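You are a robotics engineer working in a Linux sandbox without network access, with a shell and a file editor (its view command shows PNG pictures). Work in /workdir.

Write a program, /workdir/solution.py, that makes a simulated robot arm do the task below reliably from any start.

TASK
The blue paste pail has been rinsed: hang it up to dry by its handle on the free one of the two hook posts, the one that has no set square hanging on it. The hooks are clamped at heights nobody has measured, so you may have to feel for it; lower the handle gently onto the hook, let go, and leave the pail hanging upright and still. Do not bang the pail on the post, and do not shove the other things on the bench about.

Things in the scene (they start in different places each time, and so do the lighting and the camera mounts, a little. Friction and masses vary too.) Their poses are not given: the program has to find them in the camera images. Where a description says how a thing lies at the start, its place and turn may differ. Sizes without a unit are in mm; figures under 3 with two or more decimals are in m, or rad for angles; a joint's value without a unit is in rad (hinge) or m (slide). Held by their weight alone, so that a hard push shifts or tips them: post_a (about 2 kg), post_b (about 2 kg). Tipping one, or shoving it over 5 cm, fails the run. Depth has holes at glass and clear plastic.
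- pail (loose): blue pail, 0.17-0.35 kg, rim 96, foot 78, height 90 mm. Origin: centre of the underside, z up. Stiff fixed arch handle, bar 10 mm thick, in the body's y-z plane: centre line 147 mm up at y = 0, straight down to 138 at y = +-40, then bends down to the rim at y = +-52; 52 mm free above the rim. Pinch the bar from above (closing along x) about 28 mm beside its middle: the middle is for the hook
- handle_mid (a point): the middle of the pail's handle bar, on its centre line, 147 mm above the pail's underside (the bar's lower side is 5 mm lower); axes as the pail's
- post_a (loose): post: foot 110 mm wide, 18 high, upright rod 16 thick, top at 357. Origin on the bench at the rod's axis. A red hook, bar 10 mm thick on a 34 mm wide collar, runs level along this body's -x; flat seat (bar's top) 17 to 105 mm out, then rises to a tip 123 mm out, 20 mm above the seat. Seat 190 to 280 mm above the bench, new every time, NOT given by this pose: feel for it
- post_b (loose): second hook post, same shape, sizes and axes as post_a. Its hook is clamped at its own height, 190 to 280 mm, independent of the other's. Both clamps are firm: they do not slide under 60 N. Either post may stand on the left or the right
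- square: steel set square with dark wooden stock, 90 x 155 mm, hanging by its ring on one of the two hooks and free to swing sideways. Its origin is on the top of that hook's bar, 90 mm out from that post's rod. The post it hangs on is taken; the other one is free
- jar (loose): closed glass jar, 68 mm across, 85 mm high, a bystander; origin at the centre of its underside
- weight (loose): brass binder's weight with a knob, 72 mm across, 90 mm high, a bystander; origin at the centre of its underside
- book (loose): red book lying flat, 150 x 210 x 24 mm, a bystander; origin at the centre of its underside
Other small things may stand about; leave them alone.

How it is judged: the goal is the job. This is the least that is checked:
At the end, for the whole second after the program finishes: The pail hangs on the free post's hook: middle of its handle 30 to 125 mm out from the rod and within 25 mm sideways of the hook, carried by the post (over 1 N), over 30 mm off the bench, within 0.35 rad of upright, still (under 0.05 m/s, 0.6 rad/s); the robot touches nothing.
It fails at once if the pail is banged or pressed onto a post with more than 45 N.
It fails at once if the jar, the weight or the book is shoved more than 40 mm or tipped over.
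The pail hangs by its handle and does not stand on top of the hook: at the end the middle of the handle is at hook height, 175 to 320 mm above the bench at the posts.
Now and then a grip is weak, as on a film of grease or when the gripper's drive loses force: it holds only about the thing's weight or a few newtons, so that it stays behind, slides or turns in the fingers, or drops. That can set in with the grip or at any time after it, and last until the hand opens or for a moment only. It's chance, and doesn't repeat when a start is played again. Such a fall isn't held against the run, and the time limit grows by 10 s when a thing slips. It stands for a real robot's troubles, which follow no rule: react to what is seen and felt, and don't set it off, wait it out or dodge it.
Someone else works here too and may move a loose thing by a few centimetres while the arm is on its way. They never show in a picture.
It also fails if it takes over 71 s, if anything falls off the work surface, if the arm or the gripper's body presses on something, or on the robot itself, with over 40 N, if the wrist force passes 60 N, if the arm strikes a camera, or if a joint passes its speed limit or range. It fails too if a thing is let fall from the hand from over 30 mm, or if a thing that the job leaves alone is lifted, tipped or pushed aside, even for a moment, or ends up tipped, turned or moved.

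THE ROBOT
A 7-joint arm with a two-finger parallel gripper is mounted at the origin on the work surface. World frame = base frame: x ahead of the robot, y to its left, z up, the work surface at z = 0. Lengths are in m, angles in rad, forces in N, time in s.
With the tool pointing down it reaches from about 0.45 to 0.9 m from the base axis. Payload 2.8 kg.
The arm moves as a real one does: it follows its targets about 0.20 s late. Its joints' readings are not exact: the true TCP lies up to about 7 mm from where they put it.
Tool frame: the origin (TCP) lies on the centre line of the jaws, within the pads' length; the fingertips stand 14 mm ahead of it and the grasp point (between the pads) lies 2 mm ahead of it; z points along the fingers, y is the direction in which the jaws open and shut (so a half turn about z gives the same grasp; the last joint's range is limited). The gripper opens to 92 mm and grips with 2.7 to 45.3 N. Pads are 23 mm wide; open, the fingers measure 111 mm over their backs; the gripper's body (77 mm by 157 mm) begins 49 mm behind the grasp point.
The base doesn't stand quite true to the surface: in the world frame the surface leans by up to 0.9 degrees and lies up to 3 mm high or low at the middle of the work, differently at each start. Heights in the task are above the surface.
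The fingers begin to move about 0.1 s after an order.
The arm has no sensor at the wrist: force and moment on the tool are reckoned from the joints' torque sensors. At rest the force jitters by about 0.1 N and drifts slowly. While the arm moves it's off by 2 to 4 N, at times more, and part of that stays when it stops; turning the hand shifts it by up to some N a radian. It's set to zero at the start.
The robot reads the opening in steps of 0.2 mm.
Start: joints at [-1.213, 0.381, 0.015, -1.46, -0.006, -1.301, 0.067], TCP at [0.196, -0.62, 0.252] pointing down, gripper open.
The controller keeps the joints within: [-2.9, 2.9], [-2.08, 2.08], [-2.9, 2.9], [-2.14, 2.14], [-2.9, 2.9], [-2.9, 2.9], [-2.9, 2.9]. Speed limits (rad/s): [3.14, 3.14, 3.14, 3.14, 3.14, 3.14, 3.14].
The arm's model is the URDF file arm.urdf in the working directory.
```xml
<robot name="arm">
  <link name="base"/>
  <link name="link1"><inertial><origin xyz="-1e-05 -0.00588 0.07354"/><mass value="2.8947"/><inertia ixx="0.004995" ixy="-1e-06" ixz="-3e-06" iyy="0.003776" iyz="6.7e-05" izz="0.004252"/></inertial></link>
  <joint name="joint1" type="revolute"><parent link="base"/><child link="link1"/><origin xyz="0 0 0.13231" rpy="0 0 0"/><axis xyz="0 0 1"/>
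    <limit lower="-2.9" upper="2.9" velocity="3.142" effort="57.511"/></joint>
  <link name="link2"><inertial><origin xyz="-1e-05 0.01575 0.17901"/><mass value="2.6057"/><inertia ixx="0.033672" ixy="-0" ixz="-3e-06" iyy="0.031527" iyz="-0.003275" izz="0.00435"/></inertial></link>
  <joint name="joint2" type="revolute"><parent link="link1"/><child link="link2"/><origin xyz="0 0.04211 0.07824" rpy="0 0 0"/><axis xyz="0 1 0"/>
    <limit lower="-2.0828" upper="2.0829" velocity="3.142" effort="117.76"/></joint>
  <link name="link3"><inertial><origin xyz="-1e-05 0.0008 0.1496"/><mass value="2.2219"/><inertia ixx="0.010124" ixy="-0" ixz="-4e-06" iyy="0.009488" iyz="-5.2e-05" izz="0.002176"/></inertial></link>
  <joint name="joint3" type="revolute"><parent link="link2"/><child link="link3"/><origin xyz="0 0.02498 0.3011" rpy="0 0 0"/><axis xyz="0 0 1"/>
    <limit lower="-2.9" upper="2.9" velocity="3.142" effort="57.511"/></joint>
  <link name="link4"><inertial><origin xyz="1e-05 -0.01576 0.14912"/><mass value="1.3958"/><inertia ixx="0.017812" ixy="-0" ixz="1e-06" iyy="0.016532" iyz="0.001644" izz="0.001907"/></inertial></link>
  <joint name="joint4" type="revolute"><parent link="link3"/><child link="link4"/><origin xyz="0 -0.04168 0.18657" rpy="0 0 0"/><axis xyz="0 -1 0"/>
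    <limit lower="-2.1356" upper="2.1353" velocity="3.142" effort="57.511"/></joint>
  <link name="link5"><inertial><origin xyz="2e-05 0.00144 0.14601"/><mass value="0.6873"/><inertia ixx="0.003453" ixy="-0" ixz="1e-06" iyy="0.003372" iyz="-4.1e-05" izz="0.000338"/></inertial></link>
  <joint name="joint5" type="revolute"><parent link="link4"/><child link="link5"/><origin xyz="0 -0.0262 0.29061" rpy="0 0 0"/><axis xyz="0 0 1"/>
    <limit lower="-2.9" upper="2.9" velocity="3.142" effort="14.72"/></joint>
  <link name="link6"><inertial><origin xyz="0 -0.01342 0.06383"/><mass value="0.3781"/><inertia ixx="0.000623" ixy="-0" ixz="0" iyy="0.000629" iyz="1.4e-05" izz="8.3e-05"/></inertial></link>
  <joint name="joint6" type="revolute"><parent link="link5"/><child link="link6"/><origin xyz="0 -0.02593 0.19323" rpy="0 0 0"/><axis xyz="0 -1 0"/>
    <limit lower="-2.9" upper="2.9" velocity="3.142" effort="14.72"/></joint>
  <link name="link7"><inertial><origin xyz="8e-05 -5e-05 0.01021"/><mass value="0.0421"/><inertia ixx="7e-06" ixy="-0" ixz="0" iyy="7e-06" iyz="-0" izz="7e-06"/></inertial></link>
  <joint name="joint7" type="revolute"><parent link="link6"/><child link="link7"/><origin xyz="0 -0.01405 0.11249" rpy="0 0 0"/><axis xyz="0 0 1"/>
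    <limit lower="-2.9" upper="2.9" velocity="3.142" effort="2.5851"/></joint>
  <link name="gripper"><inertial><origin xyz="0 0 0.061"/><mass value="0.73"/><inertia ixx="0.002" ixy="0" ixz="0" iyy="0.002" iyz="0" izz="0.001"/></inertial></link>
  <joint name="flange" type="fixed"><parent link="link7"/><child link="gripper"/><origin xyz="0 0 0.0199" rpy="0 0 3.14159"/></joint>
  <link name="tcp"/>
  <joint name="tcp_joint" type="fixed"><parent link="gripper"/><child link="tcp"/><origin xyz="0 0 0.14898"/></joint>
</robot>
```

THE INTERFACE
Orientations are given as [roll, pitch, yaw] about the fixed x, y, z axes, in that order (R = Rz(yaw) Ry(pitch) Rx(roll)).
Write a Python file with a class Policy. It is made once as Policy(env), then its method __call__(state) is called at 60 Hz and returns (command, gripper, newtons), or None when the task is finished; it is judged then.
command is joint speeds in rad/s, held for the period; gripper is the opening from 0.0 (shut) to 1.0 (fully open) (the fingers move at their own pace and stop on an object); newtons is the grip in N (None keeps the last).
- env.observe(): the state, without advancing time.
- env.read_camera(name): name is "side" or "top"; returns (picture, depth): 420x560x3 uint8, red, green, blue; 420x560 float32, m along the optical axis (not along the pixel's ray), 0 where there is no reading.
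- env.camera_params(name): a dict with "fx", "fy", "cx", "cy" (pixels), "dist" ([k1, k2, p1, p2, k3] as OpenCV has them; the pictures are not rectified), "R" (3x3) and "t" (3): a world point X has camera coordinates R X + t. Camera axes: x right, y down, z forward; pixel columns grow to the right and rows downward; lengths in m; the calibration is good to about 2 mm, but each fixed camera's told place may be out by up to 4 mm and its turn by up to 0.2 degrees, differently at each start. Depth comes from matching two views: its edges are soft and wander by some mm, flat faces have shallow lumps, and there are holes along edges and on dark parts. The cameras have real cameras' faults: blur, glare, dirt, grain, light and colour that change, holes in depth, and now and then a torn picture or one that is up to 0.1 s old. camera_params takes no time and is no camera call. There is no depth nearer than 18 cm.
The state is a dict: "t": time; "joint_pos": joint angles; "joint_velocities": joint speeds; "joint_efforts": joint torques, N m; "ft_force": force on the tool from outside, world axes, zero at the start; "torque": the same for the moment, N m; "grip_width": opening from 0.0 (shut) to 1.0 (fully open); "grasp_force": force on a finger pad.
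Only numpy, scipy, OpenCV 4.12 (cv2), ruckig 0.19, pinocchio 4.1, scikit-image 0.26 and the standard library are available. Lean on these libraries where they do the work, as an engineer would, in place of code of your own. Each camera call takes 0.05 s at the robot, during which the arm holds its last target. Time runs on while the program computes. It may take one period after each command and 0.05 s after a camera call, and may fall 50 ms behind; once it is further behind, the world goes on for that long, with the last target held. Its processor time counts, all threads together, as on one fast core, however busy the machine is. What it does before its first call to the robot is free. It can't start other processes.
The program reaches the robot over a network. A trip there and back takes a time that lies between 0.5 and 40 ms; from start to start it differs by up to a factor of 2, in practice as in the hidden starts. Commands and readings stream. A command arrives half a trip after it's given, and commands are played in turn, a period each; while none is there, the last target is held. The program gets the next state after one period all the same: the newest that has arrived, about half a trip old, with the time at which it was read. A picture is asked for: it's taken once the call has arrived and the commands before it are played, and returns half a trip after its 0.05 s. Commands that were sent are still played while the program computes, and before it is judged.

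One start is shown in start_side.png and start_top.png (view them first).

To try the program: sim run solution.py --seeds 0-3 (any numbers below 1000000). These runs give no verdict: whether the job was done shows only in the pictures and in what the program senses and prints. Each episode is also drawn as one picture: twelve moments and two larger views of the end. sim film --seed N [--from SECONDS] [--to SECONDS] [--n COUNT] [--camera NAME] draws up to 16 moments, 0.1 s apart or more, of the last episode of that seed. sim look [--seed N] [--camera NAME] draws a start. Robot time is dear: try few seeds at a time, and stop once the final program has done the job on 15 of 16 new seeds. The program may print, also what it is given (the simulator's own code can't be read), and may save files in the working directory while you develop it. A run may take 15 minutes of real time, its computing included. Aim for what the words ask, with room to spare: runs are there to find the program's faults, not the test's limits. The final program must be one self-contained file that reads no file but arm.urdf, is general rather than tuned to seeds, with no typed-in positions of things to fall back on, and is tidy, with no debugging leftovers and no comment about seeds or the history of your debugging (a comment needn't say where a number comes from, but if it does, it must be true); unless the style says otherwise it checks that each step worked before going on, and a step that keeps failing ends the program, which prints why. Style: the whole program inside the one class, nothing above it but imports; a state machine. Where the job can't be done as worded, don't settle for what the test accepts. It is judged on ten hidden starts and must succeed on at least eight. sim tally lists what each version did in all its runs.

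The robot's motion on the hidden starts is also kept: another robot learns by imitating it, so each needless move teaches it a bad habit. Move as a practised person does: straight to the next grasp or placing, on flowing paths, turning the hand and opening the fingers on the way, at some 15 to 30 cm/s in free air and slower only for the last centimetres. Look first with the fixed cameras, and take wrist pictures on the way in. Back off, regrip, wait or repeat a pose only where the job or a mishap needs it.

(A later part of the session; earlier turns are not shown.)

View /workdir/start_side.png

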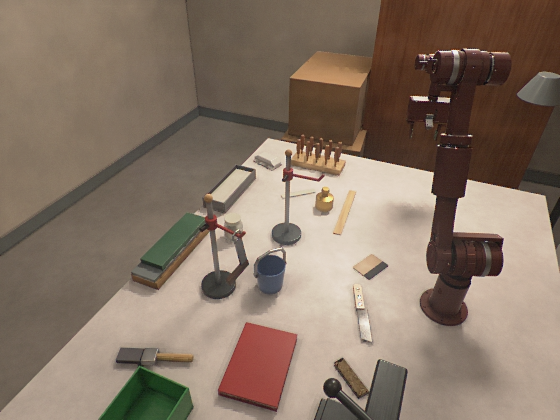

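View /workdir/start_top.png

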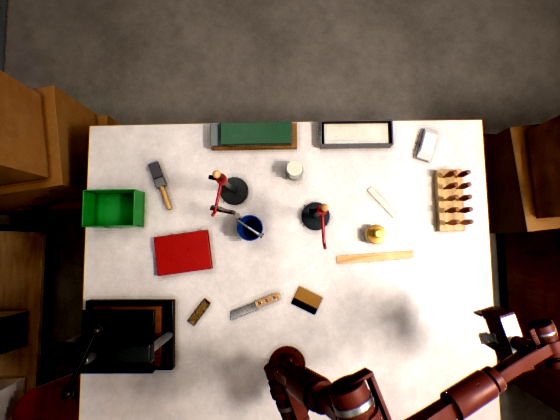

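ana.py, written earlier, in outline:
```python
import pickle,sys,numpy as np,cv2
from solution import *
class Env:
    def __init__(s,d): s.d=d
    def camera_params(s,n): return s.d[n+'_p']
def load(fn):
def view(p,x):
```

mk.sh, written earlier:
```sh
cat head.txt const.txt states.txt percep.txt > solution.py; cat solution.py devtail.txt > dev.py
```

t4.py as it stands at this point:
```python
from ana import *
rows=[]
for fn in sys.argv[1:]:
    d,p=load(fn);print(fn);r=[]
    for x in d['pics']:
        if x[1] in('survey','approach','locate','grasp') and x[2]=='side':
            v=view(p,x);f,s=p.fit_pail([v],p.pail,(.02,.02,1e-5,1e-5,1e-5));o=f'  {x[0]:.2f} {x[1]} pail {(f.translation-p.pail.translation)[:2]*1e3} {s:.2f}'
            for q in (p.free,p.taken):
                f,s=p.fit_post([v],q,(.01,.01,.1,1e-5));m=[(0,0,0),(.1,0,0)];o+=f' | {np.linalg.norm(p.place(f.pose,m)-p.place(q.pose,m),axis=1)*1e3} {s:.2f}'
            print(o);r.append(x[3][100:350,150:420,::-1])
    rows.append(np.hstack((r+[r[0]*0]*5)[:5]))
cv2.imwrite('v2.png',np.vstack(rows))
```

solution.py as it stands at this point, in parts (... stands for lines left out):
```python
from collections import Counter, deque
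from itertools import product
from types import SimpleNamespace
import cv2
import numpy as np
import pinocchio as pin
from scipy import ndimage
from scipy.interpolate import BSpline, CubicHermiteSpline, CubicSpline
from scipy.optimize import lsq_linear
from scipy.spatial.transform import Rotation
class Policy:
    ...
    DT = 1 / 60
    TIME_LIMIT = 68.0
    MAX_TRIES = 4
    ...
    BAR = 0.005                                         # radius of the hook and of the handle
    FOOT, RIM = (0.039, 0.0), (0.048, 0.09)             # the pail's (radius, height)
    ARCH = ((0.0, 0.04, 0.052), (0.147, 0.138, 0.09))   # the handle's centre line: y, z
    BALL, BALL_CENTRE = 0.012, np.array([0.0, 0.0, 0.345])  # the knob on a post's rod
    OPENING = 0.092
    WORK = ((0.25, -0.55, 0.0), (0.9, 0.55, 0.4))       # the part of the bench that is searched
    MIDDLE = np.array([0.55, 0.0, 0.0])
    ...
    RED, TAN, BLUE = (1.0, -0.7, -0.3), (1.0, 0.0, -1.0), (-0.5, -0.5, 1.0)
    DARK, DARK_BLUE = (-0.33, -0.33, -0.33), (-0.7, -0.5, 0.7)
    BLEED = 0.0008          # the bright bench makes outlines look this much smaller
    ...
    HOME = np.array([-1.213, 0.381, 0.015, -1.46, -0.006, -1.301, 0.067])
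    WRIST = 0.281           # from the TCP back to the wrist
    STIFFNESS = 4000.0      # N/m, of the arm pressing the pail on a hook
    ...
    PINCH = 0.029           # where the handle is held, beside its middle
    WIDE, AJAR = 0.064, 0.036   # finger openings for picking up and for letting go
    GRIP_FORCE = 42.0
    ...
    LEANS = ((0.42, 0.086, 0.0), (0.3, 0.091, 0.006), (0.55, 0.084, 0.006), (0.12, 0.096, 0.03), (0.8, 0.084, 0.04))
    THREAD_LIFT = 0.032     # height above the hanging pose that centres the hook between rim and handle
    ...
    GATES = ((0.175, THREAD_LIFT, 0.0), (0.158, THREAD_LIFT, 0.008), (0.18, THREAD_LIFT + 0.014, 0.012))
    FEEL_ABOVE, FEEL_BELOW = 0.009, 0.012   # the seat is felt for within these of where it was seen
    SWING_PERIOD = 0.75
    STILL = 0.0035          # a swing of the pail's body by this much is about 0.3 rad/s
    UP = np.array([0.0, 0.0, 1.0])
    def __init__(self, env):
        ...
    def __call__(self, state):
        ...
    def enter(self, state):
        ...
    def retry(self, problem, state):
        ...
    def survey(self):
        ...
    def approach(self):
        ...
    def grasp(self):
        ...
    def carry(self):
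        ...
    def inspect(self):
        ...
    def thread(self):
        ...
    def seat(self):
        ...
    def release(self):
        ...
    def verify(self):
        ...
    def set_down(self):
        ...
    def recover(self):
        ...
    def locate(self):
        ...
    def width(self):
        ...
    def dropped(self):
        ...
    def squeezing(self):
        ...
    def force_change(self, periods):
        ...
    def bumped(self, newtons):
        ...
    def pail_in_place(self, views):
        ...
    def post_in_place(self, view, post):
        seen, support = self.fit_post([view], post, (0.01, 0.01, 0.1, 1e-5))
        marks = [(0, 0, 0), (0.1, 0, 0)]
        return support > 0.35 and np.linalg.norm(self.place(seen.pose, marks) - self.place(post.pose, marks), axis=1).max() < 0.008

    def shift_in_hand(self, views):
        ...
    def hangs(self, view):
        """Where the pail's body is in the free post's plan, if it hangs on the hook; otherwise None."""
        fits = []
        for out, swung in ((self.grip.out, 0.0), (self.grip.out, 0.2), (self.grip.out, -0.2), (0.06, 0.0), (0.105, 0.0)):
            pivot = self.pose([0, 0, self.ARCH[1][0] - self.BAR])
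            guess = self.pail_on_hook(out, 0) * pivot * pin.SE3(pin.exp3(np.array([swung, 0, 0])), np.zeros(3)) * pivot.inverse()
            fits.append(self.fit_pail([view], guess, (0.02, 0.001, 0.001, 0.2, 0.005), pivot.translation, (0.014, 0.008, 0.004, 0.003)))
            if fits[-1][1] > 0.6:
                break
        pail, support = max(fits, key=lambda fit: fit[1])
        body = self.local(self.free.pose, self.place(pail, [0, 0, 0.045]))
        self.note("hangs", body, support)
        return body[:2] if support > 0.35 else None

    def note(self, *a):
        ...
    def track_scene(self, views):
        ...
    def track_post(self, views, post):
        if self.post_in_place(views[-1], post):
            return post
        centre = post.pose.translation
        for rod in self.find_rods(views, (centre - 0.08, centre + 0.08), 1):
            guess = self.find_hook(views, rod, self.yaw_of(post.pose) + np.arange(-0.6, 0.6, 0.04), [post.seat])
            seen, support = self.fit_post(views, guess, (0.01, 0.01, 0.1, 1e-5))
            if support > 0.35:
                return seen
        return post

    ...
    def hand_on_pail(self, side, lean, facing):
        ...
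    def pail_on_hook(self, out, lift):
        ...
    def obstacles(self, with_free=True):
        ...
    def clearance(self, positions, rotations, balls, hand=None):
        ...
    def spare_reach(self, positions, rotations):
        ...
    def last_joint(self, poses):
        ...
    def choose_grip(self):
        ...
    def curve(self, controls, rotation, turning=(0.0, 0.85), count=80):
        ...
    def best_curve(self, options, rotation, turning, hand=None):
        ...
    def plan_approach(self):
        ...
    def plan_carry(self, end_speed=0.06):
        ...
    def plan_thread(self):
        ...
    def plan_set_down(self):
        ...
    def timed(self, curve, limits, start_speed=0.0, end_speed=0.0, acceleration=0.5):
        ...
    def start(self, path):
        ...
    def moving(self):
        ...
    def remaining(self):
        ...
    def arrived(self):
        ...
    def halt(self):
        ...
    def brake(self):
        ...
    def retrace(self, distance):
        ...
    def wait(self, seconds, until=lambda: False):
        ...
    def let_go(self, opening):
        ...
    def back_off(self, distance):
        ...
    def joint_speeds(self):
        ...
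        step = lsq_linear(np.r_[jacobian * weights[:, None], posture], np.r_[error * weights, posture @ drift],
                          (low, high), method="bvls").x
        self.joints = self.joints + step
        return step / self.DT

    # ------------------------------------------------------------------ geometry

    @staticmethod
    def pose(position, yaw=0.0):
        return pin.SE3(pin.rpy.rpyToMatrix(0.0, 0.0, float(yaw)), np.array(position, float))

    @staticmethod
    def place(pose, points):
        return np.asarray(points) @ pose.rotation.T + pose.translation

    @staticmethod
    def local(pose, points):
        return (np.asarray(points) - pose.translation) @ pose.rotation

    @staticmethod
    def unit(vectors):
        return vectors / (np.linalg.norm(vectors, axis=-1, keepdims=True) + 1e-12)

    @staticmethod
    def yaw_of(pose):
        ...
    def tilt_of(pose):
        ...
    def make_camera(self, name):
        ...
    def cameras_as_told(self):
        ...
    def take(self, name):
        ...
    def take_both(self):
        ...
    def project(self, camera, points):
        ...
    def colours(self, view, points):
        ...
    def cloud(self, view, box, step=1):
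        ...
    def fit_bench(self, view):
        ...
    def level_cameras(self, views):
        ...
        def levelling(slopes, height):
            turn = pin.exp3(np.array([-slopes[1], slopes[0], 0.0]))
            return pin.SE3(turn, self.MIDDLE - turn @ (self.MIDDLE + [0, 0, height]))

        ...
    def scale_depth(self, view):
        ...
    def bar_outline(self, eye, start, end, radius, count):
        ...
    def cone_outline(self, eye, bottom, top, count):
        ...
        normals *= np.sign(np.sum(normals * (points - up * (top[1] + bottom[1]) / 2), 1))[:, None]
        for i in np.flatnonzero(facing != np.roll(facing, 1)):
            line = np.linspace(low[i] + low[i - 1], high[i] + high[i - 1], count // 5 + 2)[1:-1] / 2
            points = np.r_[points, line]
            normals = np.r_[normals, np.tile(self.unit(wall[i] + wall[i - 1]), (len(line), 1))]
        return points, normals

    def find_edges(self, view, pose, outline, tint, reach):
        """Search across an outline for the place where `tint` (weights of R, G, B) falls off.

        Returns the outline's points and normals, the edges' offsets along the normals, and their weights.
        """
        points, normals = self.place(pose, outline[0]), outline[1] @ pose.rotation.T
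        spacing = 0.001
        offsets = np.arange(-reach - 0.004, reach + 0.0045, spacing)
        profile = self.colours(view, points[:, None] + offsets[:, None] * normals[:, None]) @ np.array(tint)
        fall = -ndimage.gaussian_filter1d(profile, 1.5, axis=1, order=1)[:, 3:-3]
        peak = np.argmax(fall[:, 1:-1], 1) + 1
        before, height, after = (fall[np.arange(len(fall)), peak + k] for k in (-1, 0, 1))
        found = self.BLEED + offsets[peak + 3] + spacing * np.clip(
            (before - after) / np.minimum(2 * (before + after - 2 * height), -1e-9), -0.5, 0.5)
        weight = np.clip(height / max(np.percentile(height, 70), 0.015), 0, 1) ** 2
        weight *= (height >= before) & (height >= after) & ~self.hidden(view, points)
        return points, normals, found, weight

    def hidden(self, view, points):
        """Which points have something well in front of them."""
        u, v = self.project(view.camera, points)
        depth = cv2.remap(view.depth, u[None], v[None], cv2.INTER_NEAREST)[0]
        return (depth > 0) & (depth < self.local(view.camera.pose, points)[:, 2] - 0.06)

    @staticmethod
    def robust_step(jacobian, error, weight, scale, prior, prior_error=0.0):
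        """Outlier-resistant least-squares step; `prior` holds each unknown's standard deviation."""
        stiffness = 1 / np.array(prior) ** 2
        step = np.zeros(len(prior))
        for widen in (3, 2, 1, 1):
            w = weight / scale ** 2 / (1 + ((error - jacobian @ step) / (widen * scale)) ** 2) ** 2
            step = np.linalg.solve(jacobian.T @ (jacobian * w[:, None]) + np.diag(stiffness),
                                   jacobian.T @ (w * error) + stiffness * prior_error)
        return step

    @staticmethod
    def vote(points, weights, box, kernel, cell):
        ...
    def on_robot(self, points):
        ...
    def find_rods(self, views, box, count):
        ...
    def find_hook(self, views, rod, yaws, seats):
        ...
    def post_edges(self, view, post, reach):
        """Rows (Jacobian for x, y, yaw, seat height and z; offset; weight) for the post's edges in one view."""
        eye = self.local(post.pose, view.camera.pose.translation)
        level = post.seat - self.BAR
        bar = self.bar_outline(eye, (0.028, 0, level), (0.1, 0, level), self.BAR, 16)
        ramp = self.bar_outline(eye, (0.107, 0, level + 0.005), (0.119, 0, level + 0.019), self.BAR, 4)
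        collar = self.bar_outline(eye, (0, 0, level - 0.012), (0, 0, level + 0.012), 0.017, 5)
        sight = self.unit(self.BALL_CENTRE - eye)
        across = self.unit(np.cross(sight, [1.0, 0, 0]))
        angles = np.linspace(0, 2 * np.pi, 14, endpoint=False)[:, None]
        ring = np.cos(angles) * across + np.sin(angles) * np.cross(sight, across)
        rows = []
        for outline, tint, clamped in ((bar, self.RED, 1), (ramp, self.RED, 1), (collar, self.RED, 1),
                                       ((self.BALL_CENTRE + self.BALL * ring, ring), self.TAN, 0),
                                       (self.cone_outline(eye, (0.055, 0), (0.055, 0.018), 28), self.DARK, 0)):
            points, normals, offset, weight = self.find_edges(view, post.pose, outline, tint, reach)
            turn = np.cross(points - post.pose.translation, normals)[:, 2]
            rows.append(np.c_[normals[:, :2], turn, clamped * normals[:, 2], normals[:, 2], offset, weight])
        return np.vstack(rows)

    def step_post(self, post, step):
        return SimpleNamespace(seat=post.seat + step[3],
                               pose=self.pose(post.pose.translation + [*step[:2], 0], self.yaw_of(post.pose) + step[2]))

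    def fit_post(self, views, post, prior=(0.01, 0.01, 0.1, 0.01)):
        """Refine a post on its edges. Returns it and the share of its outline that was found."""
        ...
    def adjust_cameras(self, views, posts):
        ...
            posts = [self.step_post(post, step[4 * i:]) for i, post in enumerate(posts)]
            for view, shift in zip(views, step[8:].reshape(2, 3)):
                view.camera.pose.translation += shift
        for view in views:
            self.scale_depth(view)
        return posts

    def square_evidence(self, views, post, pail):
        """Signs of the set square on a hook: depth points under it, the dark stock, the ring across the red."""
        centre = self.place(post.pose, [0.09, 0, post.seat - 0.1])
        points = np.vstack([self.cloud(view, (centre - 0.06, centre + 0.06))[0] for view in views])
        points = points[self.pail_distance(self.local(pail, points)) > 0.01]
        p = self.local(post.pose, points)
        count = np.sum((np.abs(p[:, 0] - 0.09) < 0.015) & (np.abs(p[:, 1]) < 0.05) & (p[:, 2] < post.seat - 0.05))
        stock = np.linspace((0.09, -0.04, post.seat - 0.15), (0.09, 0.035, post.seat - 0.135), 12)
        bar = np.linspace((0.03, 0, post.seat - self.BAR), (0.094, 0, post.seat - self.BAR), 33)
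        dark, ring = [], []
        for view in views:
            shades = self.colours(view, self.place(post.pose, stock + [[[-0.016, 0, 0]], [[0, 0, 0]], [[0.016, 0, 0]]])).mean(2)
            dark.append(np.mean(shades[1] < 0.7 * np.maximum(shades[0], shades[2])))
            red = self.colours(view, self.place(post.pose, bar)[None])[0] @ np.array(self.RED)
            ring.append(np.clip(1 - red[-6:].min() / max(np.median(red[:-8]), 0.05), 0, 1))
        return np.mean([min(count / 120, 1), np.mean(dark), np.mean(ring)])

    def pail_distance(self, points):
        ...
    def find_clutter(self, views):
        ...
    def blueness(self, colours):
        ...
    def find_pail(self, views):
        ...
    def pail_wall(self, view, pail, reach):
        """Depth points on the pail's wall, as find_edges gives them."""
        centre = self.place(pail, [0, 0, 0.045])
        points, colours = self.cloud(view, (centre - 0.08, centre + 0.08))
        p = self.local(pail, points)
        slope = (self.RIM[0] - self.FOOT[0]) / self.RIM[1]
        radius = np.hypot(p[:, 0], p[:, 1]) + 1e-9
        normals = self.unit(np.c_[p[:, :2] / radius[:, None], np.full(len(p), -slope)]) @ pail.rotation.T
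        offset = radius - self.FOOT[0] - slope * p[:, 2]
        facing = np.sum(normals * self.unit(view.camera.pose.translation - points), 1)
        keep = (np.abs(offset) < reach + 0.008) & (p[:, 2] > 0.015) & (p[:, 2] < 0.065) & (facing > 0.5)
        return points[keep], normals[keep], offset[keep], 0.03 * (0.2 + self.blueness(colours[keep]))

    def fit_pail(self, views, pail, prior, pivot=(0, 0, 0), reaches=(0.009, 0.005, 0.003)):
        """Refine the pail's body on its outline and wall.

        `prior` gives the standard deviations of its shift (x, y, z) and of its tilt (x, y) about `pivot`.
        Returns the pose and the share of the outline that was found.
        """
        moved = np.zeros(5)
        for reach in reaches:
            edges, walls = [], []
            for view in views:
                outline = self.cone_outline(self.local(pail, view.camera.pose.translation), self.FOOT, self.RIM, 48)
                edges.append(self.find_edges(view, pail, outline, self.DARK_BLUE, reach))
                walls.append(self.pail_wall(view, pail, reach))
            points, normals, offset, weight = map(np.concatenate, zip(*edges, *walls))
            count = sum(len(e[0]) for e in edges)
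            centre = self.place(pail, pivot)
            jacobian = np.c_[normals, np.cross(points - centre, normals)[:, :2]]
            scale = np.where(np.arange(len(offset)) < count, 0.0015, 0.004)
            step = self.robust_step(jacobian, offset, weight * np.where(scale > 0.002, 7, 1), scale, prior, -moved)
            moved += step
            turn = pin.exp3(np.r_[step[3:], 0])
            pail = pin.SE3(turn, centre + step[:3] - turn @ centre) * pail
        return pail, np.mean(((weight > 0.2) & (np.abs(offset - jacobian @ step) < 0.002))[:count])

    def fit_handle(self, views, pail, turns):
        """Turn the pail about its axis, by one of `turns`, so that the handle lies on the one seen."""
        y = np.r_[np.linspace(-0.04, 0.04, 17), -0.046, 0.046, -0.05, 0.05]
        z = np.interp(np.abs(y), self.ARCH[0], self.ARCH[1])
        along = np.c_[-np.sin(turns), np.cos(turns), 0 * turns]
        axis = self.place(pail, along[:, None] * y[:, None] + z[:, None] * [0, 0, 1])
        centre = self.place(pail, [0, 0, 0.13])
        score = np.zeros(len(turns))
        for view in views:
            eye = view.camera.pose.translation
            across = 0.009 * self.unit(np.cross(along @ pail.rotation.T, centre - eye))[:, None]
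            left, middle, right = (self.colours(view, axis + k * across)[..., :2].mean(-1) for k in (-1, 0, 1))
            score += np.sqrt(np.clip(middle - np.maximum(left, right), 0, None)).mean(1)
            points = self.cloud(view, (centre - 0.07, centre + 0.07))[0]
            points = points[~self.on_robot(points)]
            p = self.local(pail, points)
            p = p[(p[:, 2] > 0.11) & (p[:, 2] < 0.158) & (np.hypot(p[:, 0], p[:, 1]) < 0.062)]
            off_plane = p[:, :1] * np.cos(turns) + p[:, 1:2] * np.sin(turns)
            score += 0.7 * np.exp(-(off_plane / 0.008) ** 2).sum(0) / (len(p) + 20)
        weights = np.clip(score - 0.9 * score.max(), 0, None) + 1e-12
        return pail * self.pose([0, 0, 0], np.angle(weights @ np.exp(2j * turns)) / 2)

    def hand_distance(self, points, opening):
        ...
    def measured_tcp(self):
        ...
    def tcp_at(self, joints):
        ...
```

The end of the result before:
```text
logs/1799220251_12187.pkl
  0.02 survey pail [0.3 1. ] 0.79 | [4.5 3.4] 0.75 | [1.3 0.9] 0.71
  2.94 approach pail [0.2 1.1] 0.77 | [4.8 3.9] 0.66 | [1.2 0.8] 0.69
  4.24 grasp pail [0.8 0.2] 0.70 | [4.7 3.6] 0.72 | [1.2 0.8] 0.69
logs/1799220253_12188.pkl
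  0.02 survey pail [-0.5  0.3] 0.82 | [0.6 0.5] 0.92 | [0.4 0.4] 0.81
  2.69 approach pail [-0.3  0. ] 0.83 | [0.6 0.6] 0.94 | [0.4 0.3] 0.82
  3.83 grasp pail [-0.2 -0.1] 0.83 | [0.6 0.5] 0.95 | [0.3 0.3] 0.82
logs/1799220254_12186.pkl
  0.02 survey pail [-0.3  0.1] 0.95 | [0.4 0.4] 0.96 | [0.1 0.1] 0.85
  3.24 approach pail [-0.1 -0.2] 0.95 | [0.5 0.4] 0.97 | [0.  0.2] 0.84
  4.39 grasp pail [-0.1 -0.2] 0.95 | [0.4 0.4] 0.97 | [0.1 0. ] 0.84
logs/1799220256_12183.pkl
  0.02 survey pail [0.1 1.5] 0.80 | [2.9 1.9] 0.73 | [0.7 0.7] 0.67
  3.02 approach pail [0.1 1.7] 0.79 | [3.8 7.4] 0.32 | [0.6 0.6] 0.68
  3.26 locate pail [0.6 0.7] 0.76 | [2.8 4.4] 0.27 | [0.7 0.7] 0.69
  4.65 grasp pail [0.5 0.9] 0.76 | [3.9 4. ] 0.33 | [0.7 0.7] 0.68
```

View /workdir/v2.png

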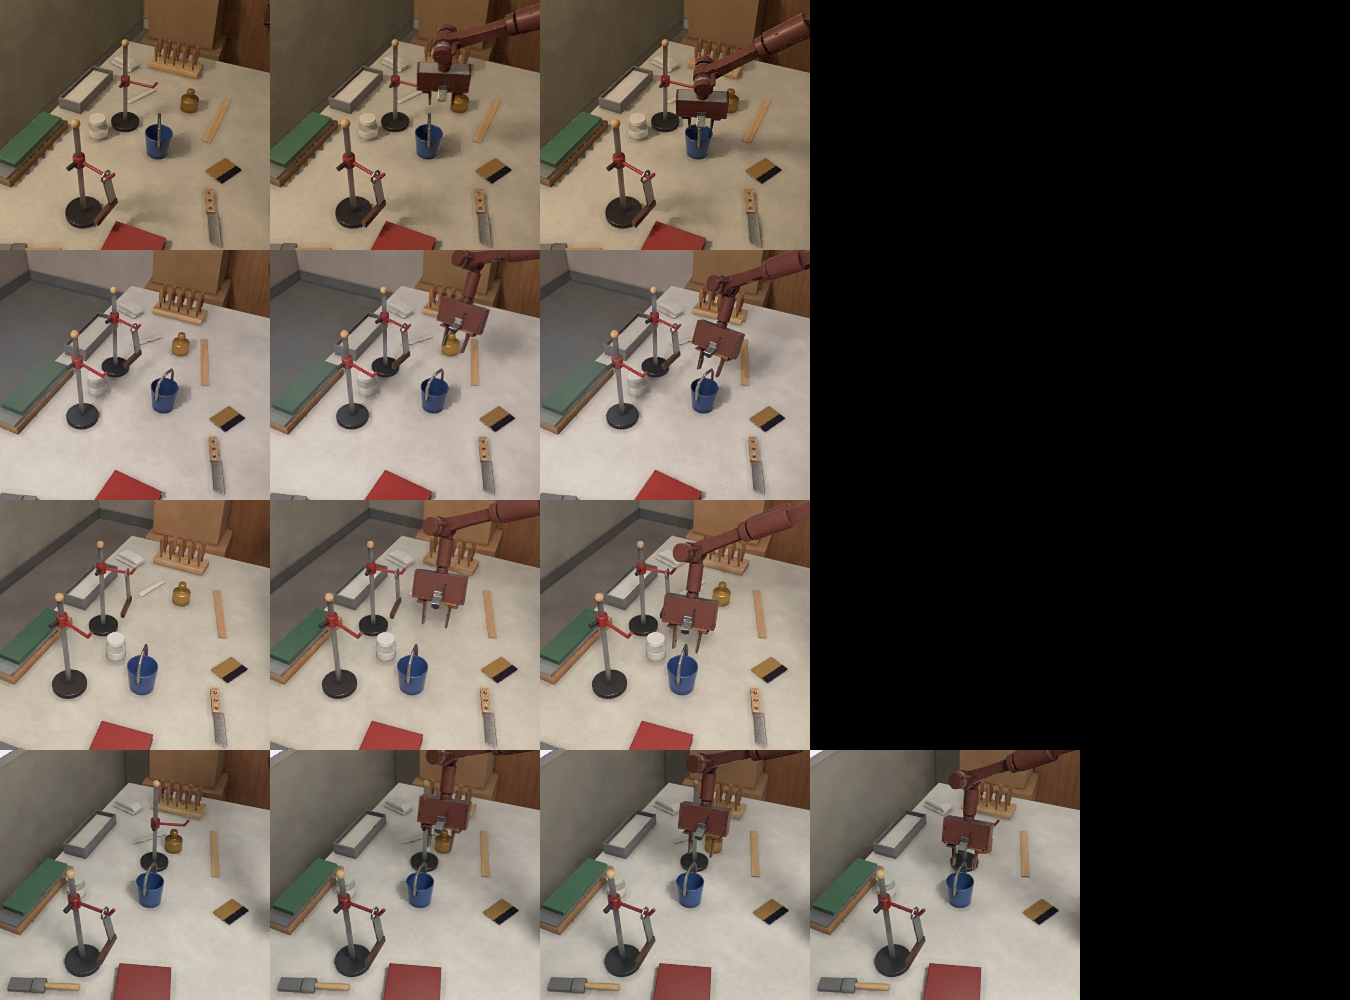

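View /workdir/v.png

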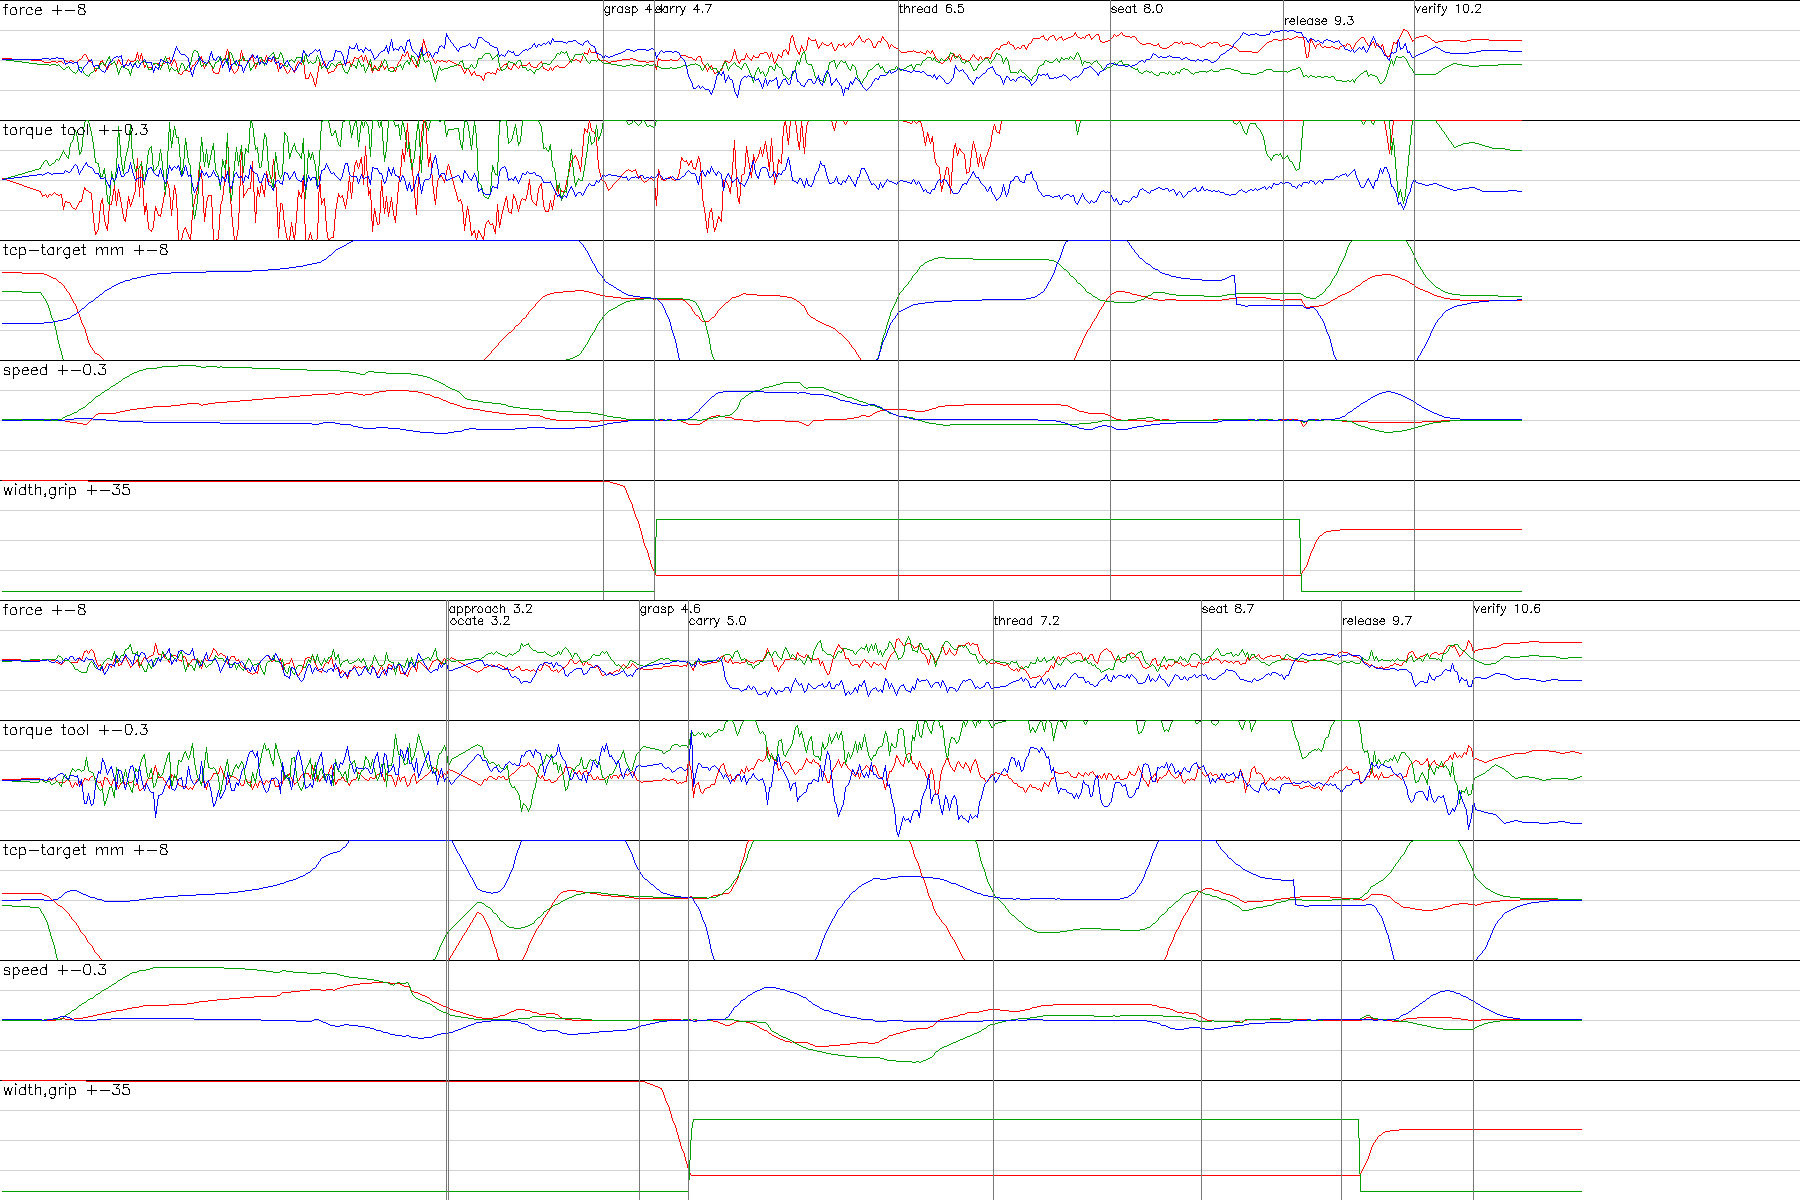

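```bash
cd /workdir; cat > t5.py <<'E'
exec(open('t3.py').read().split("T=[]")[0])
import itertools
res={}
for i,f in enumerate(fs):
    d=pickle.load(open(f,'rb'));p=Policy(Env(d));p.state=d['state'];p.joints=p.state['joint_pos'].copy()
    for _ in p.survey():pass
    V=p.take_both();of=p.find_edges;B=[]
    for a,q in enumerate((p.free,p.taken,None)):
        for j,v in enumerate(V):
            got=[]
            def fe(*a):
                r=of(*a);got.append(r);return r
            p.find_edges=fe
            if q: rows=p.post_edges(v,q,.006)
            else: p.fit_pail([v],p.pail,(1e-6,)*5,reaches=(.005,))
            p.find_edges=of
            P,N,o,w=map(np.concatenate,zip(*got));J=np.zeros((len(P),26));e=P-v.camera.pose.translation;ax=v.camera.pose.rotation[:,2]
            if q:J[:,4*a:4*a+4]=rows[:,:4]
            else:J[:,8:10]=N[:,:2]
            per=e-np.outer(e@ax,ax)
            J[:,10+8*j:18+8*j]=np.c_[-N,-np.cross(P-p.MIDDLE,N),(per*N).sum(1),(per*N).sum(1)*(per**2).sum(1)/(e@ax)**2]
            B.append(np.c_[J,o,w])
    B=np.vstack(B);s=f'{i:2d}'
    z=1e-7
    for n,top,side in (('t',[.003]*3+[z]*5,[.003]*3+[z]*5),('rot',[.003]*3+[.005]*3+[z]*2,[.003]*3+[.005]*3+[z]*2),('zoomT',[.003]*3+[z]*3+[.01,z],[.003]*3+[z]*5),('zoomS',[.003]*3+[z]*5,[.003]*3+[z]*3+[.01,z]),('all',[.003]*3+[.002]*3+[.006,z],[.003]*3+[.002]*3+[.006,z])):
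        st=p.robust_step(B[:,:26],B[:,26],B[:,27],.0015,[.02,.02,.1,.02]*2+[.02]*2+top+side);r=B[:,26]-B[:,:26]@st
        c=np.sqrt(np.average(np.minimum(r**2,.003**2),weights=B[:,27]))*1e3;res.setdefault(n,[]).append(c);s+=f' {n} {c:.2f}'
    print(s,st[10:17]*1e3,st[18:25]*1e3,'seat',st[[3,7]]*1e3)
print({k:np.mean(v) for k,v in res.items()})
E
python t5.py; python ana.py logs/* | grep -E "logs|contact"
```

```text
 0 t 1.29 rot 1.06 zoomT 1.29 zoomS 1.29 all 1.23 [ 0.3  0.4  1.2  0.5 -0.1  0.8 -1.6] [-0.3 -0.4 -0.2  0.7  3.5 -0.8  1. ] seat [-0.4  1.6]
 1 t 0.95 rot 0.94 zoomT 0.95 zoomS 0.95 all 0.94 [-0.4  0.2  0.4  0.3  0.4  0.4 -0.8] [ 0.4 -0.2 -0.4  0.1 -1.3 -0.4 -1.3] seat [0.2 0.1]
 2 t 0.78 rot 0.76 zoomT 0.78 zoomS 0.78 all 0.76 [-0.3 -0.1  0.7  0.6  0.9 -0.  -2.3] [ 0.2  0.1  0.6  0.6  0.7  0.  -1.8] seat [0.8 0.5]
 3 t 1.21 rot 1.02 zoomT 1.20 zoomS 1.21 all 1.12 [ 0.4 -0.   0.8  0.8  1.1  0.8 -2.7] [-0.4  0.   1.   0.7  3.6 -0.8 -3.5] seat [0.9 1.4]
 4 t 0.88 rot 0.82 zoomT 0.88 zoomS 0.88 all 0.83 [-0.2  0.1  0.3 -0.6  1.3 -1.1  2. ] [ 0.1 -0.1  0.4 -1.1 -0.8  1.1  1.7] seat [-0.1  0.4]
 5 t 0.97 rot 0.93 zoomT 0.97 zoomS 0.96 all 0.94 [-0.  -0.2  0.9 -0.7  0.2  1.2 -0.3] [ 0.   0.2  0.4 -0.7  0.6 -1.2 -3. ] seat [-0.4  1.1]
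 6 t 0.88 rot 0.84 zoomT 0.88 zoomS 0.88 all 0.86 [ 0.  -0.1  0.8 -0.4 -1.1  0.2  0.3] [-0.   0.1  0.3 -0.6 -2.  -0.2 -1.2] seat [ 0.3 -0.5]
 7 t 0.99 rot 0.95 zoomT 0.98 zoomS 0.99 all 0.96 [ 0.1 -0.5  1.1  0.2  1.3  0.8 -4.2] [-0.1  0.6  1.1  0.2  0.1 -0.8 -3.5] seat [0.8 0.6]
 8 t 1.38 rot 1.16 zoomT 1.37 zoomS 1.38 all 1.33 [ 0.4  0.4  0.3 -0.   0.3  0.9  1.7] [-0.4 -0.4  0.1  0.7  3.4 -0.9 -0.5] seat [0.3 0.7]
 9 t 1.06 rot 0.98 zoomT 1.06 zoomS 1.06 all 0.99 [-0.4 -0.1  0.8 -0.1  0.7  1.7 -1.5] [ 0.4  0.2  0.5  1.5 -1.3 -1.7  0.7] seat [ 1.1 -0.3]
10 t 0.97 rot 0.97 zoomT 0.97 zoomS 0.97 all 0.96 [-0.1 -0.   1.2 -0.4  0.   0.4 -3.6] [ 0.1  0.1  0.5 -0.5  0.4 -0.4 -2.2] seat [0.4 0.5]
11 t 1.33 rot 1.14 zoomT 1.29 zoomS 1.32 all 1.16 [ 1.2  0.3  0.9  0.3  0.7  1.  -7.9] [-1.2 -0.2  1.9  0.2  4.5 -1.  -6.5] seat [3.4 3. ]
12 t 1.12 rot 1.06 zoomT 1.12 zoomS 1.12 all 1.07 [ 0.2  0.3  0.5 -0.7  0.4  1.7  0.8] [-0.2 -0.3 -0.3  0.   0.  -1.7 -1.1] seat [0.5 0. ]
13 t 0.83 rot 0.82 zoomT 0.82 zoomS 0.83 all 0.82 [-0.1 -0.1  0.2  0.   0.5 -0.6  1.7] [ 0.1  0.1  0.5 -0.1 -1.   0.6  0.8] seat [0.4 0.1]
14 t 0.97 rot 0.94 zoomT 0.96 zoomS 0.97 all 0.94 [ 0.3  0.3  0.1 -0.7  0.2 -0.3  3.6] [-0.3 -0.3 -0.1 -1.5  0.7  0.3 -1.9] seat [ 0.9 -0.4]
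15 t 1.12 rot 1.08 zoomT 1.12 zoomS 1.12 all 1.09 [-0.1  0.   1.3 -0.3  0.  -1.3 -0.7] [ 0.1 -0.   0.9 -0.5 -0.5  1.3 -2.1] seat [0.7 1.5]
16 t 1.07 rot 1.02 zoomT 1.06 zoomS 1.07 all 1.03 [ 0.2 -0.5  1.  -1.3 -0.4  1.5  1.5] [-0.2  0.5  0.2 -0.6 -0.  -1.5  1.3] seat [-0.2 -0.5]
17 t 1.38 rot 1.14 zoomT 1.34 zoomS 1.38 all 1.26 [-0.1  0.5  1.5 -1.1  0.1  0.6 -5.6] [ 0.1 -0.6  0.8  1.   4.3 -0.6  2.5] seat [-0.9  3.3]
18 t 0.88 rot 0.87 zoomT 0.88 zoomS 0.88 all 0.88 [ 0.2 -0.5  0.9 -0.   0.5 -0.1 -2.9] [-0.2  0.5  0.8 -0.6 -0.3  0.1 -2.1] seat [-0.2  0. ]
19 t 0.99 rot 0.92 zoomT 0.99 zoomS 0.99 all 0.95 [ 0.2 -0.1  1.1  0.3  0.5 -0.1  0.4] [-0.2  0.1  0.7  1.2  2.3  0.1 -0.3] seat [0.5 0.9]
20 t 1.00 rot 0.96 zoomT 1.00 zoomS 1.00 all 0.98 [ 0.1 -0.1  0.5  0.3  0.9  0.5  1.7] [-0.1  0.1 -0.  -0.1 -1.1 -0.5  0. ] seat [-0.2 -0.6]
21 t 1.08 rot 1.05 zoomT 1.07 zoomS 1.08 all 1.04 [-0.  -0.1  0.1 -0.  -0.6  0.9  3.7] [ 0.1  0.1 -0.4  0.6 -1.7 -0.9 -0.1] seat [-0.7 -0.3]
22 t 1.14 rot 1.03 zoomT 1.14 zoomS 1.14 all 1.07 [ 0.1 -0.1  0.3  0.  -0.1  0.8  0.9] [-0.1  0.2  1.3  3.3  1.2 -0.8 -1.4] seat [1.6 1.1]
23 t 0.92 rot 0.89 zoomT 0.92 zoomS 0.92 all 0.90 [-0.   0.1  0.5  0.4 -0.2  0.3  3. ] [ 0.  -0.1  0.5  0.4  1.6 -0.3  0.3] seat [0.9 0.7]
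{'t': np.float64(1.0502693558615273), 'rot': np.float64(0.9731069954881884), 'zoomT': np.float64(1.0439410060532694), 'zoomS': np.float64(1.0482944094250686), 'all': np.float64(1.0040625098564844)}
logs/1799220251_12187.pkl
   contact [2.6 0.3 0.2]
logs/1799220253_12188.pkl
   contact [-4.   1.1  0.5]
logs/1799220254_12186.pkl
   contact [-2.   1.1  0.1]
logs/1799220256_12183.pkl
   contact [ 2.2 -0.1  2.1]
```

```bash
cd /workdir; python - <<'E'
s=open('percep.txt').read()
def sub(name,new,nxt):
    global s
    a=s.index('    def '+name+'(');b=s.index(nxt,a);s=s[:a]+new+s[b:]
sub('find_edges','''    def find_edges(self, view, pose, outline, tint, reach):
        """Search across an outline for the place where `tint` (weights of R, G, B) falls off.

        Gives a row for each point of the outline that is not hidden: point, normal, offset along it, weight.
        """
        points, normals = self.place(pose, outline[0]), outline[1] @ pose.rotation.T
        spacing = 0.001
        offsets = np.arange(-reach - 0.004, reach + 0.0045, spacing)
        profile = self.colours(view, points[:, None] + offsets[:, None] * normals[:, None]) @ np.array(tint)
        fall = -ndimage.gaussian_filter1d(profile, 1.5, axis=1, order=1)[:, 3:-3]
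        peak = np.argmax(fall[:, 1:-1], 1) + 1
        before, height, after = (fall[np.arange(len(fall)), peak + k] for k in (-1, 0, 1))
        found = self.BLEED + offsets[peak + 3] + spacing * np.clip(
            (before - after) / np.minimum(2 * (before + after - 2 * height), -1e-9), -0.5, 0.5)
        weight = np.clip(height / max(np.percentile(height, 70), 0.015), 0, 1) ** 2
        weight *= (height >= before) & (height >= after)
        return np.c_[points, normals, found, weight][~self.hidden(view, points)]

    def hidden(self, view, points):
        """Which points have something well in front of them."""
        u, v = self.project(view.camera, points)
        around = np.array([(0, 0), (2, 0), (-2, 0), (0, 2), (0, -2)], np.float32)
        depth = cv2.remap(view.depth, u + around[:, :1], v + around[:, 1:], cv2.INTER_NEAREST)
        return ((depth > 0) & (depth < self.local(view.camera.pose, points)[:, 2] - 0.075)).any(0)

    @staticmethod
    def support(rows, moves):
        """The share of the outline in sight on which an edge was found, once it has been moved by `moves`."""
        return np.sum((rows[:, 7] > 0.2) & (np.abs(rows[:, 6] - moves) < 0.002)) / max(len(rows), 20)

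''','    @staticmethod\n    def robust_step')
a=s.index('        rows = []\n        for outline, tint, clamped');b=s.index('    def step_post')
s=s[:a]+'''        foot = self.cone_outline(eye, (0.055, 0), (0.055, 0.018), 28)
        hook = np.vstack([self.find_edges(view, post.pose, part, self.RED, reach) for part in (bar, ramp, collar)])
        rows = np.vstack([hook, self.find_edges(view, post.pose, foot, self.DARK, reach),
                          self.find_edges(view, post.pose, (self.BALL_CENTRE + self.BALL * ring, ring), self.TAN, reach)])
        turn = np.cross(rows[:, :3] - post.pose.translation, rows[:, 3:6])[:, 2]
        return np.c_[rows, rows[:, 3:5], turn, rows[:, 5] * (np.arange(len(rows)) < len(hook))]

'''+s[b:]
s=s.replace("Rows (Jacobian for x, y, yaw, seat height and z; offset; weight) for the post's edges in one view.","The post's edges in one view, each row followed by its Jacobian for x, y, yaw and seat height.")
sub('fit_post','''    def fit_post(self, views, post, seat_prior=0.01):
        """Refine a post on its edges. Returns it and its outline's support."""
        for reach in (0.008, 0.005, 0.003):
            rows = np.vstack([self.post_edges(view, post, reach) for view in views])
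            step = self.robust_step(rows[:, 8:], rows[:, 6], rows[:, 7], 0.0015, (0.01, 0.01, 0.1, seat_prior))
            post = self.step_post(post, step)
        return post, self.support(rows, rows[:, 8:] @ step)

    def adjust_cameras(self, views, posts):
        """Move the cameras, within their mounting error, until they agree about the posts. Returns the posts."""
        prior, moved = [0.02, 0.02, 0.1, 0.02] * 2 + ([0.002] * 3 + [0.003] * 3) * 2, np.zeros(20)
        for reach in (0.007, 0.005, 0.003):
            blocks = []
            for (i, post), (j, view) in product(enumerate(posts), enumerate(views)):
                rows = self.post_edges(view, post, reach)
                block = np.c_[np.zeros((len(rows), 20)), rows[:, 6:8]]
                block[:, 4 * i:4 * i + 4] = rows[:, 8:]
                block[:, 8 + 6 * j:14 + 6 * j] = -np.c_[rows[:, 3:6], np.cross(rows[:, :3] - self.MIDDLE, rows[:, 3:6])]
                blocks.append(block)
            rows = np.vstack(blocks)
            step = self.robust_step(rows[:, :20], rows[:, 20], rows[:, 21], 0.002, prior, -moved)
            moved[8:] += step[8:]
            posts = [self.step_post(post, step[4 * i:]) for i, post in enumerate(posts)]
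            for view, move in zip(views, step[8:].reshape(2, 6)):
                view.camera.pose = self.motion(move[:3], move[3:], self.MIDDLE) * view.camera.pose
        for view in views:
            self.scale_depth(view)
        return posts

''','    def square_evidence')
s=s.replace('''    @staticmethod
    def place(''','''    @staticmethod
    def motion(shift, turn, centre):
        """A turn, given as a rotation vector, about `centre`, followed by a shift."""
        rotation = pin.exp3(np.array(turn, float))
        return pin.SE3(rotation, centre - rotation @ centre + shift)

    @staticmethod
    def place(''')
s=s.replace('''            turn = pin.exp3(np.array([-slopes[1], slopes[0], 0.0]))
            return pin.SE3(turn, self.MIDDLE - turn @ (self.MIDDLE + [0, 0, height]))''','''            return self.motion(-height * self.UP, (-slopes[1], slopes[0], 0), self.MIDDLE)''')
s=s.replace("return points[keep], normals[keep], offset[keep], 0.03 * (0.2 + self.blueness(colours[keep]))","return np.c_[points, normals, offset, 0.2 * (0.2 + self.blueness(colours))][keep]")
a=s.index('        moved = np.zeros(5)');b=s.index('    def fit_handle')
s=s[:a]+'''        moved = np.zeros(6)
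        for reach in reaches:
            outlines = [self.cone_outline(self.local(pail, view.camera.pose.translation), self.FOOT, self.RIM, 48) for view in views]
            edges = np.vstack([self.find_edges(view, pail, outline, self.DARK_BLUE, reach) for view, outline in zip(views, outlines)])
            rows = np.vstack([edges, *[self.pail_wall(view, pail, reach) for view in views]])
            is_edge = np.arange(len(rows)) < len(edges)
            centre = self.place(pail, pivot)
            # The sixth unknown swells the outline, whose apparent size depends on the light.
            jacobian = np.c_[rows[:, 3:6], np.cross(rows[:, :3] - centre, rows[:, 3:6])[:, :2], is_edge]
            step = self.robust_step(jacobian, rows[:, 6], rows[:, 7], np.where(is_edge, 0.0015, 0.004), (*prior, 0.0005), -moved)
            moved[:5] += step[:5]
            pail = self.motion(step[:3], (*step[3:5], 0), centre) * pail
        return pail, self.support(edges, jacobian[is_edge] @ step)

'''+s[b:]
s=s.replace("Returns the pose and the share of the outline that was found.","Returns the pose and its outline's support.")
open('percep.txt','w').write(s)
s=open('states.txt').read()
s=s.replace(", (0.01, 0.01, 0.1, 1e-5))",", seat_prior=1e-5)")
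s=s.replace('''        seen, support = self.fit_post([view], post, seat_prior=1e-5)
        marks = [(0, 0, 0), (0.1, 0, 0)]
        return support > 0.35 and np.linalg.norm(self.place(seen.pose, marks) - self.place(post.pose, marks), axis=1).max() < 0.008
''','''        """False if the view shows that the post has been moved; a hidden post is taken to be in place."""
        if len(self.post_edges(view, post, 0.003)) < 16:
            return True
        seen, support = self.fit_post([view], post, seat_prior=1e-5)
        marks = [(0, 0, 0), (0.1, 0, 0)]
        return support > 0.4 and np.linalg.norm(self.place(seen.pose, marks) - self.place(post.pose, marks), axis=1).max() < 0.008
''')
s=s.replace('''            pivot = self.pose([0, 0, self.ARCH[1][0] - self.BAR])
            guess = self.pail_on_hook(out, 0) * pivot * pin.SE3(pin.exp3(np.array([swung, 0, 0])), np.zeros(3)) * pivot.inverse()
''','''            guess = self.pail_on_hook(out, 0) * self.motion(0, (swung, 0, 0), pivot)
''').replace("        fits = []\n","        fits, pivot = [], (self.ARCH[1][0] - self.BAR) * self.UP\n").replace("pivot.translation,","pivot,")
open('states.txt','w').write(s)
E
sh mk.sh; sed -i 's/(.01,.01,.1,1e-5)/1e-5/' t4.py; python t4.py logs/* | tail -5
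cat > t6.py <<'E'
from ana import *
for fn in sys.argv[1:]:
    d,p=load(fn);p.note=lambda k,v,s:print('  ',k,v*1e3,round(s,2))
    for x in d['pics']:
        if x[1]=='carry': v=view(p,x);p.shift_in_hand([v]);print('    post',p.fit_post([v],p.free,1e-5)[1])
E
python t6.py logs/*
cat > t7.py <<'E'
exec(open('t3.py').read().split("T=[]")[0])
rng=np.random.default_rng(0);bad=0;n=0;E=[]
for i,f in enumerate(fs):
    d=pickle.load(open(f,'rb'));p=Policy(Env(d));p.state=d['state'];p.joints=p.state['joint_pos'].copy()
    for _ in p.survey():pass
    p.env.k=1;V=p.take_both();s=f'{i} pail {p.find_pail(V)[1]:.2f} {p.pail_in_place(V[1:])}'
    for q in (p.free,p.taken):
        f_,su=p.fit_post(V[1:],q,1e-5);s+=f' | h{q.seat*1e3:.0f} {su:.2f} {np.linalg.norm(f_.pose.translation-q.pose.translation)*1e3:.1f}'
        for k in range(6):
            a=rng.uniform(0,6.28);r=rng.uniform(.015,.05);w=p.step_post(q,[r*np.cos(a),r*np.sin(a),rng.uniform(-.2,.2),0])
            g=p.track_post(V,w);e=np.linalg.norm(p.place(g.pose,[.1,0,0])-p.place(q.pose,[.1,0,0]));n+=1
            if e>.003: bad+=1;s+=f' BAD{e*1e3:.0f}(r{r*1e3:.0f} {p.post_in_place(V[1],w)} {p.fit_post(V[1:],w,1e-5)[1]:.2f})'
    P=p.pail
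    for k in range(8):
        a=rng.uniform(0,6.28);r=rng.uniform(.012,.05);p.pail=p.pose(P.translation+[r*np.cos(a),r*np.sin(a),0])
        if p.pail_in_place(V[1:]): s+=f' PAILMISS{r*1e3:.0f}'
    print(s)
print(bad,n)
E
python t7.py
```

```text
logs/1799220256_12183.pkl
  0.02 survey pail [-0.1  1.8] 0.83 | [2.6 1.8] 0.70 | [0.6 0.6] 0.72
  3.02 approach pail [-0.1  1.9] 0.82 | [3.9 3.9] 0.62 | [0.6 0.6] 0.73
  3.26 locate pail [0.1 1.4] 0.82 | [3.8 3.8] 0.68 | [0.6 0.6] 0.74
  4.65 grasp pail [0.1 1.4] 0.80 | [3.5 3.1] 1.00 | [0.6 0.6] 0.73
   hand [-2.  -0.7 -1.8] 0.95
    post 0.7
   hand [ 4.  -5.6 -5.8] 0.92
    post 0.9306930693069307
   hand [ 1.7 -3.5 -2.8] 0.97
    post 0.98
   hand [-2.1  2.  -3. ] 0.95
    post 0.79
0 pail 0.84 True | h200 0.84 1.9 | h220 0.79 1.2
1 pail 0.84 True | h249 0.93 0.1 | h241 0.91 0.1
2 pail 0.85 True | h274 0.98 0.4 | h264 0.89 0.1
3 pail 0.87 True | h191 0.76 1.5 | h251 0.77 0.2
4 pail 0.87 True | h201 0.95 0.2 | h195 0.92 0.3
5 pail 0.86 True | h240 0.89 0.1 | h273 0.75 0.3
6 pail 0.85 True | h233 0.90 0.1 | h218 0.82 0.1
7 pail 0.96 True | h281 0.83 0.3 | h248 0.87 0.1
8 pail 0.71 True | h228 0.86 1.0 | h212 0.73 2.1
9 pail 0.87 True | h276 0.95 0.4 | h266 0.87 0.7
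10 pail 0.93 True | h230 0.96 0.3 | h234 0.94 0.6
11 pail 0.71 True | h241 0.87 0.1 | h222 0.65 1.1
12 pail 0.73 True | h268 0.84 0.5 | h191 0.86 0.3
13 pail 0.95 True | h279 0.91 0.3 | h217 0.91 0.2
14 pail 0.80 True | h242 0.91 0.7 | h257 0.86 0.6
15 pail 0.75 True | h278 0.90 0.0 | h261 0.77 0.3
16 pail 0.75 True | h263 0.84 0.4 | h208 0.88 0.2
17 pail 0.58 True | h201 0.79 1.4 | h214 0.78 1.3 PAILMISS12
18 pail 0.92 True | h193 0.97 0.9 | h214 0.79 1.0
19 pail 0.82 True | h273 0.85 1.0 | h272 0.93 0.2
20 pail 0.83 True | h232 0.90 0.7 | h249 0.91 0.4
21 pail 0.90 True | h233 0.80 0.4 | h228 0.92 0.2
22 pail 0.78 True | h250 0.96 0.3 | h207 0.75 0.6
23 pail 0.74 True | h240 0.93 0.1 | h244 0.89 0.4
0 288
```

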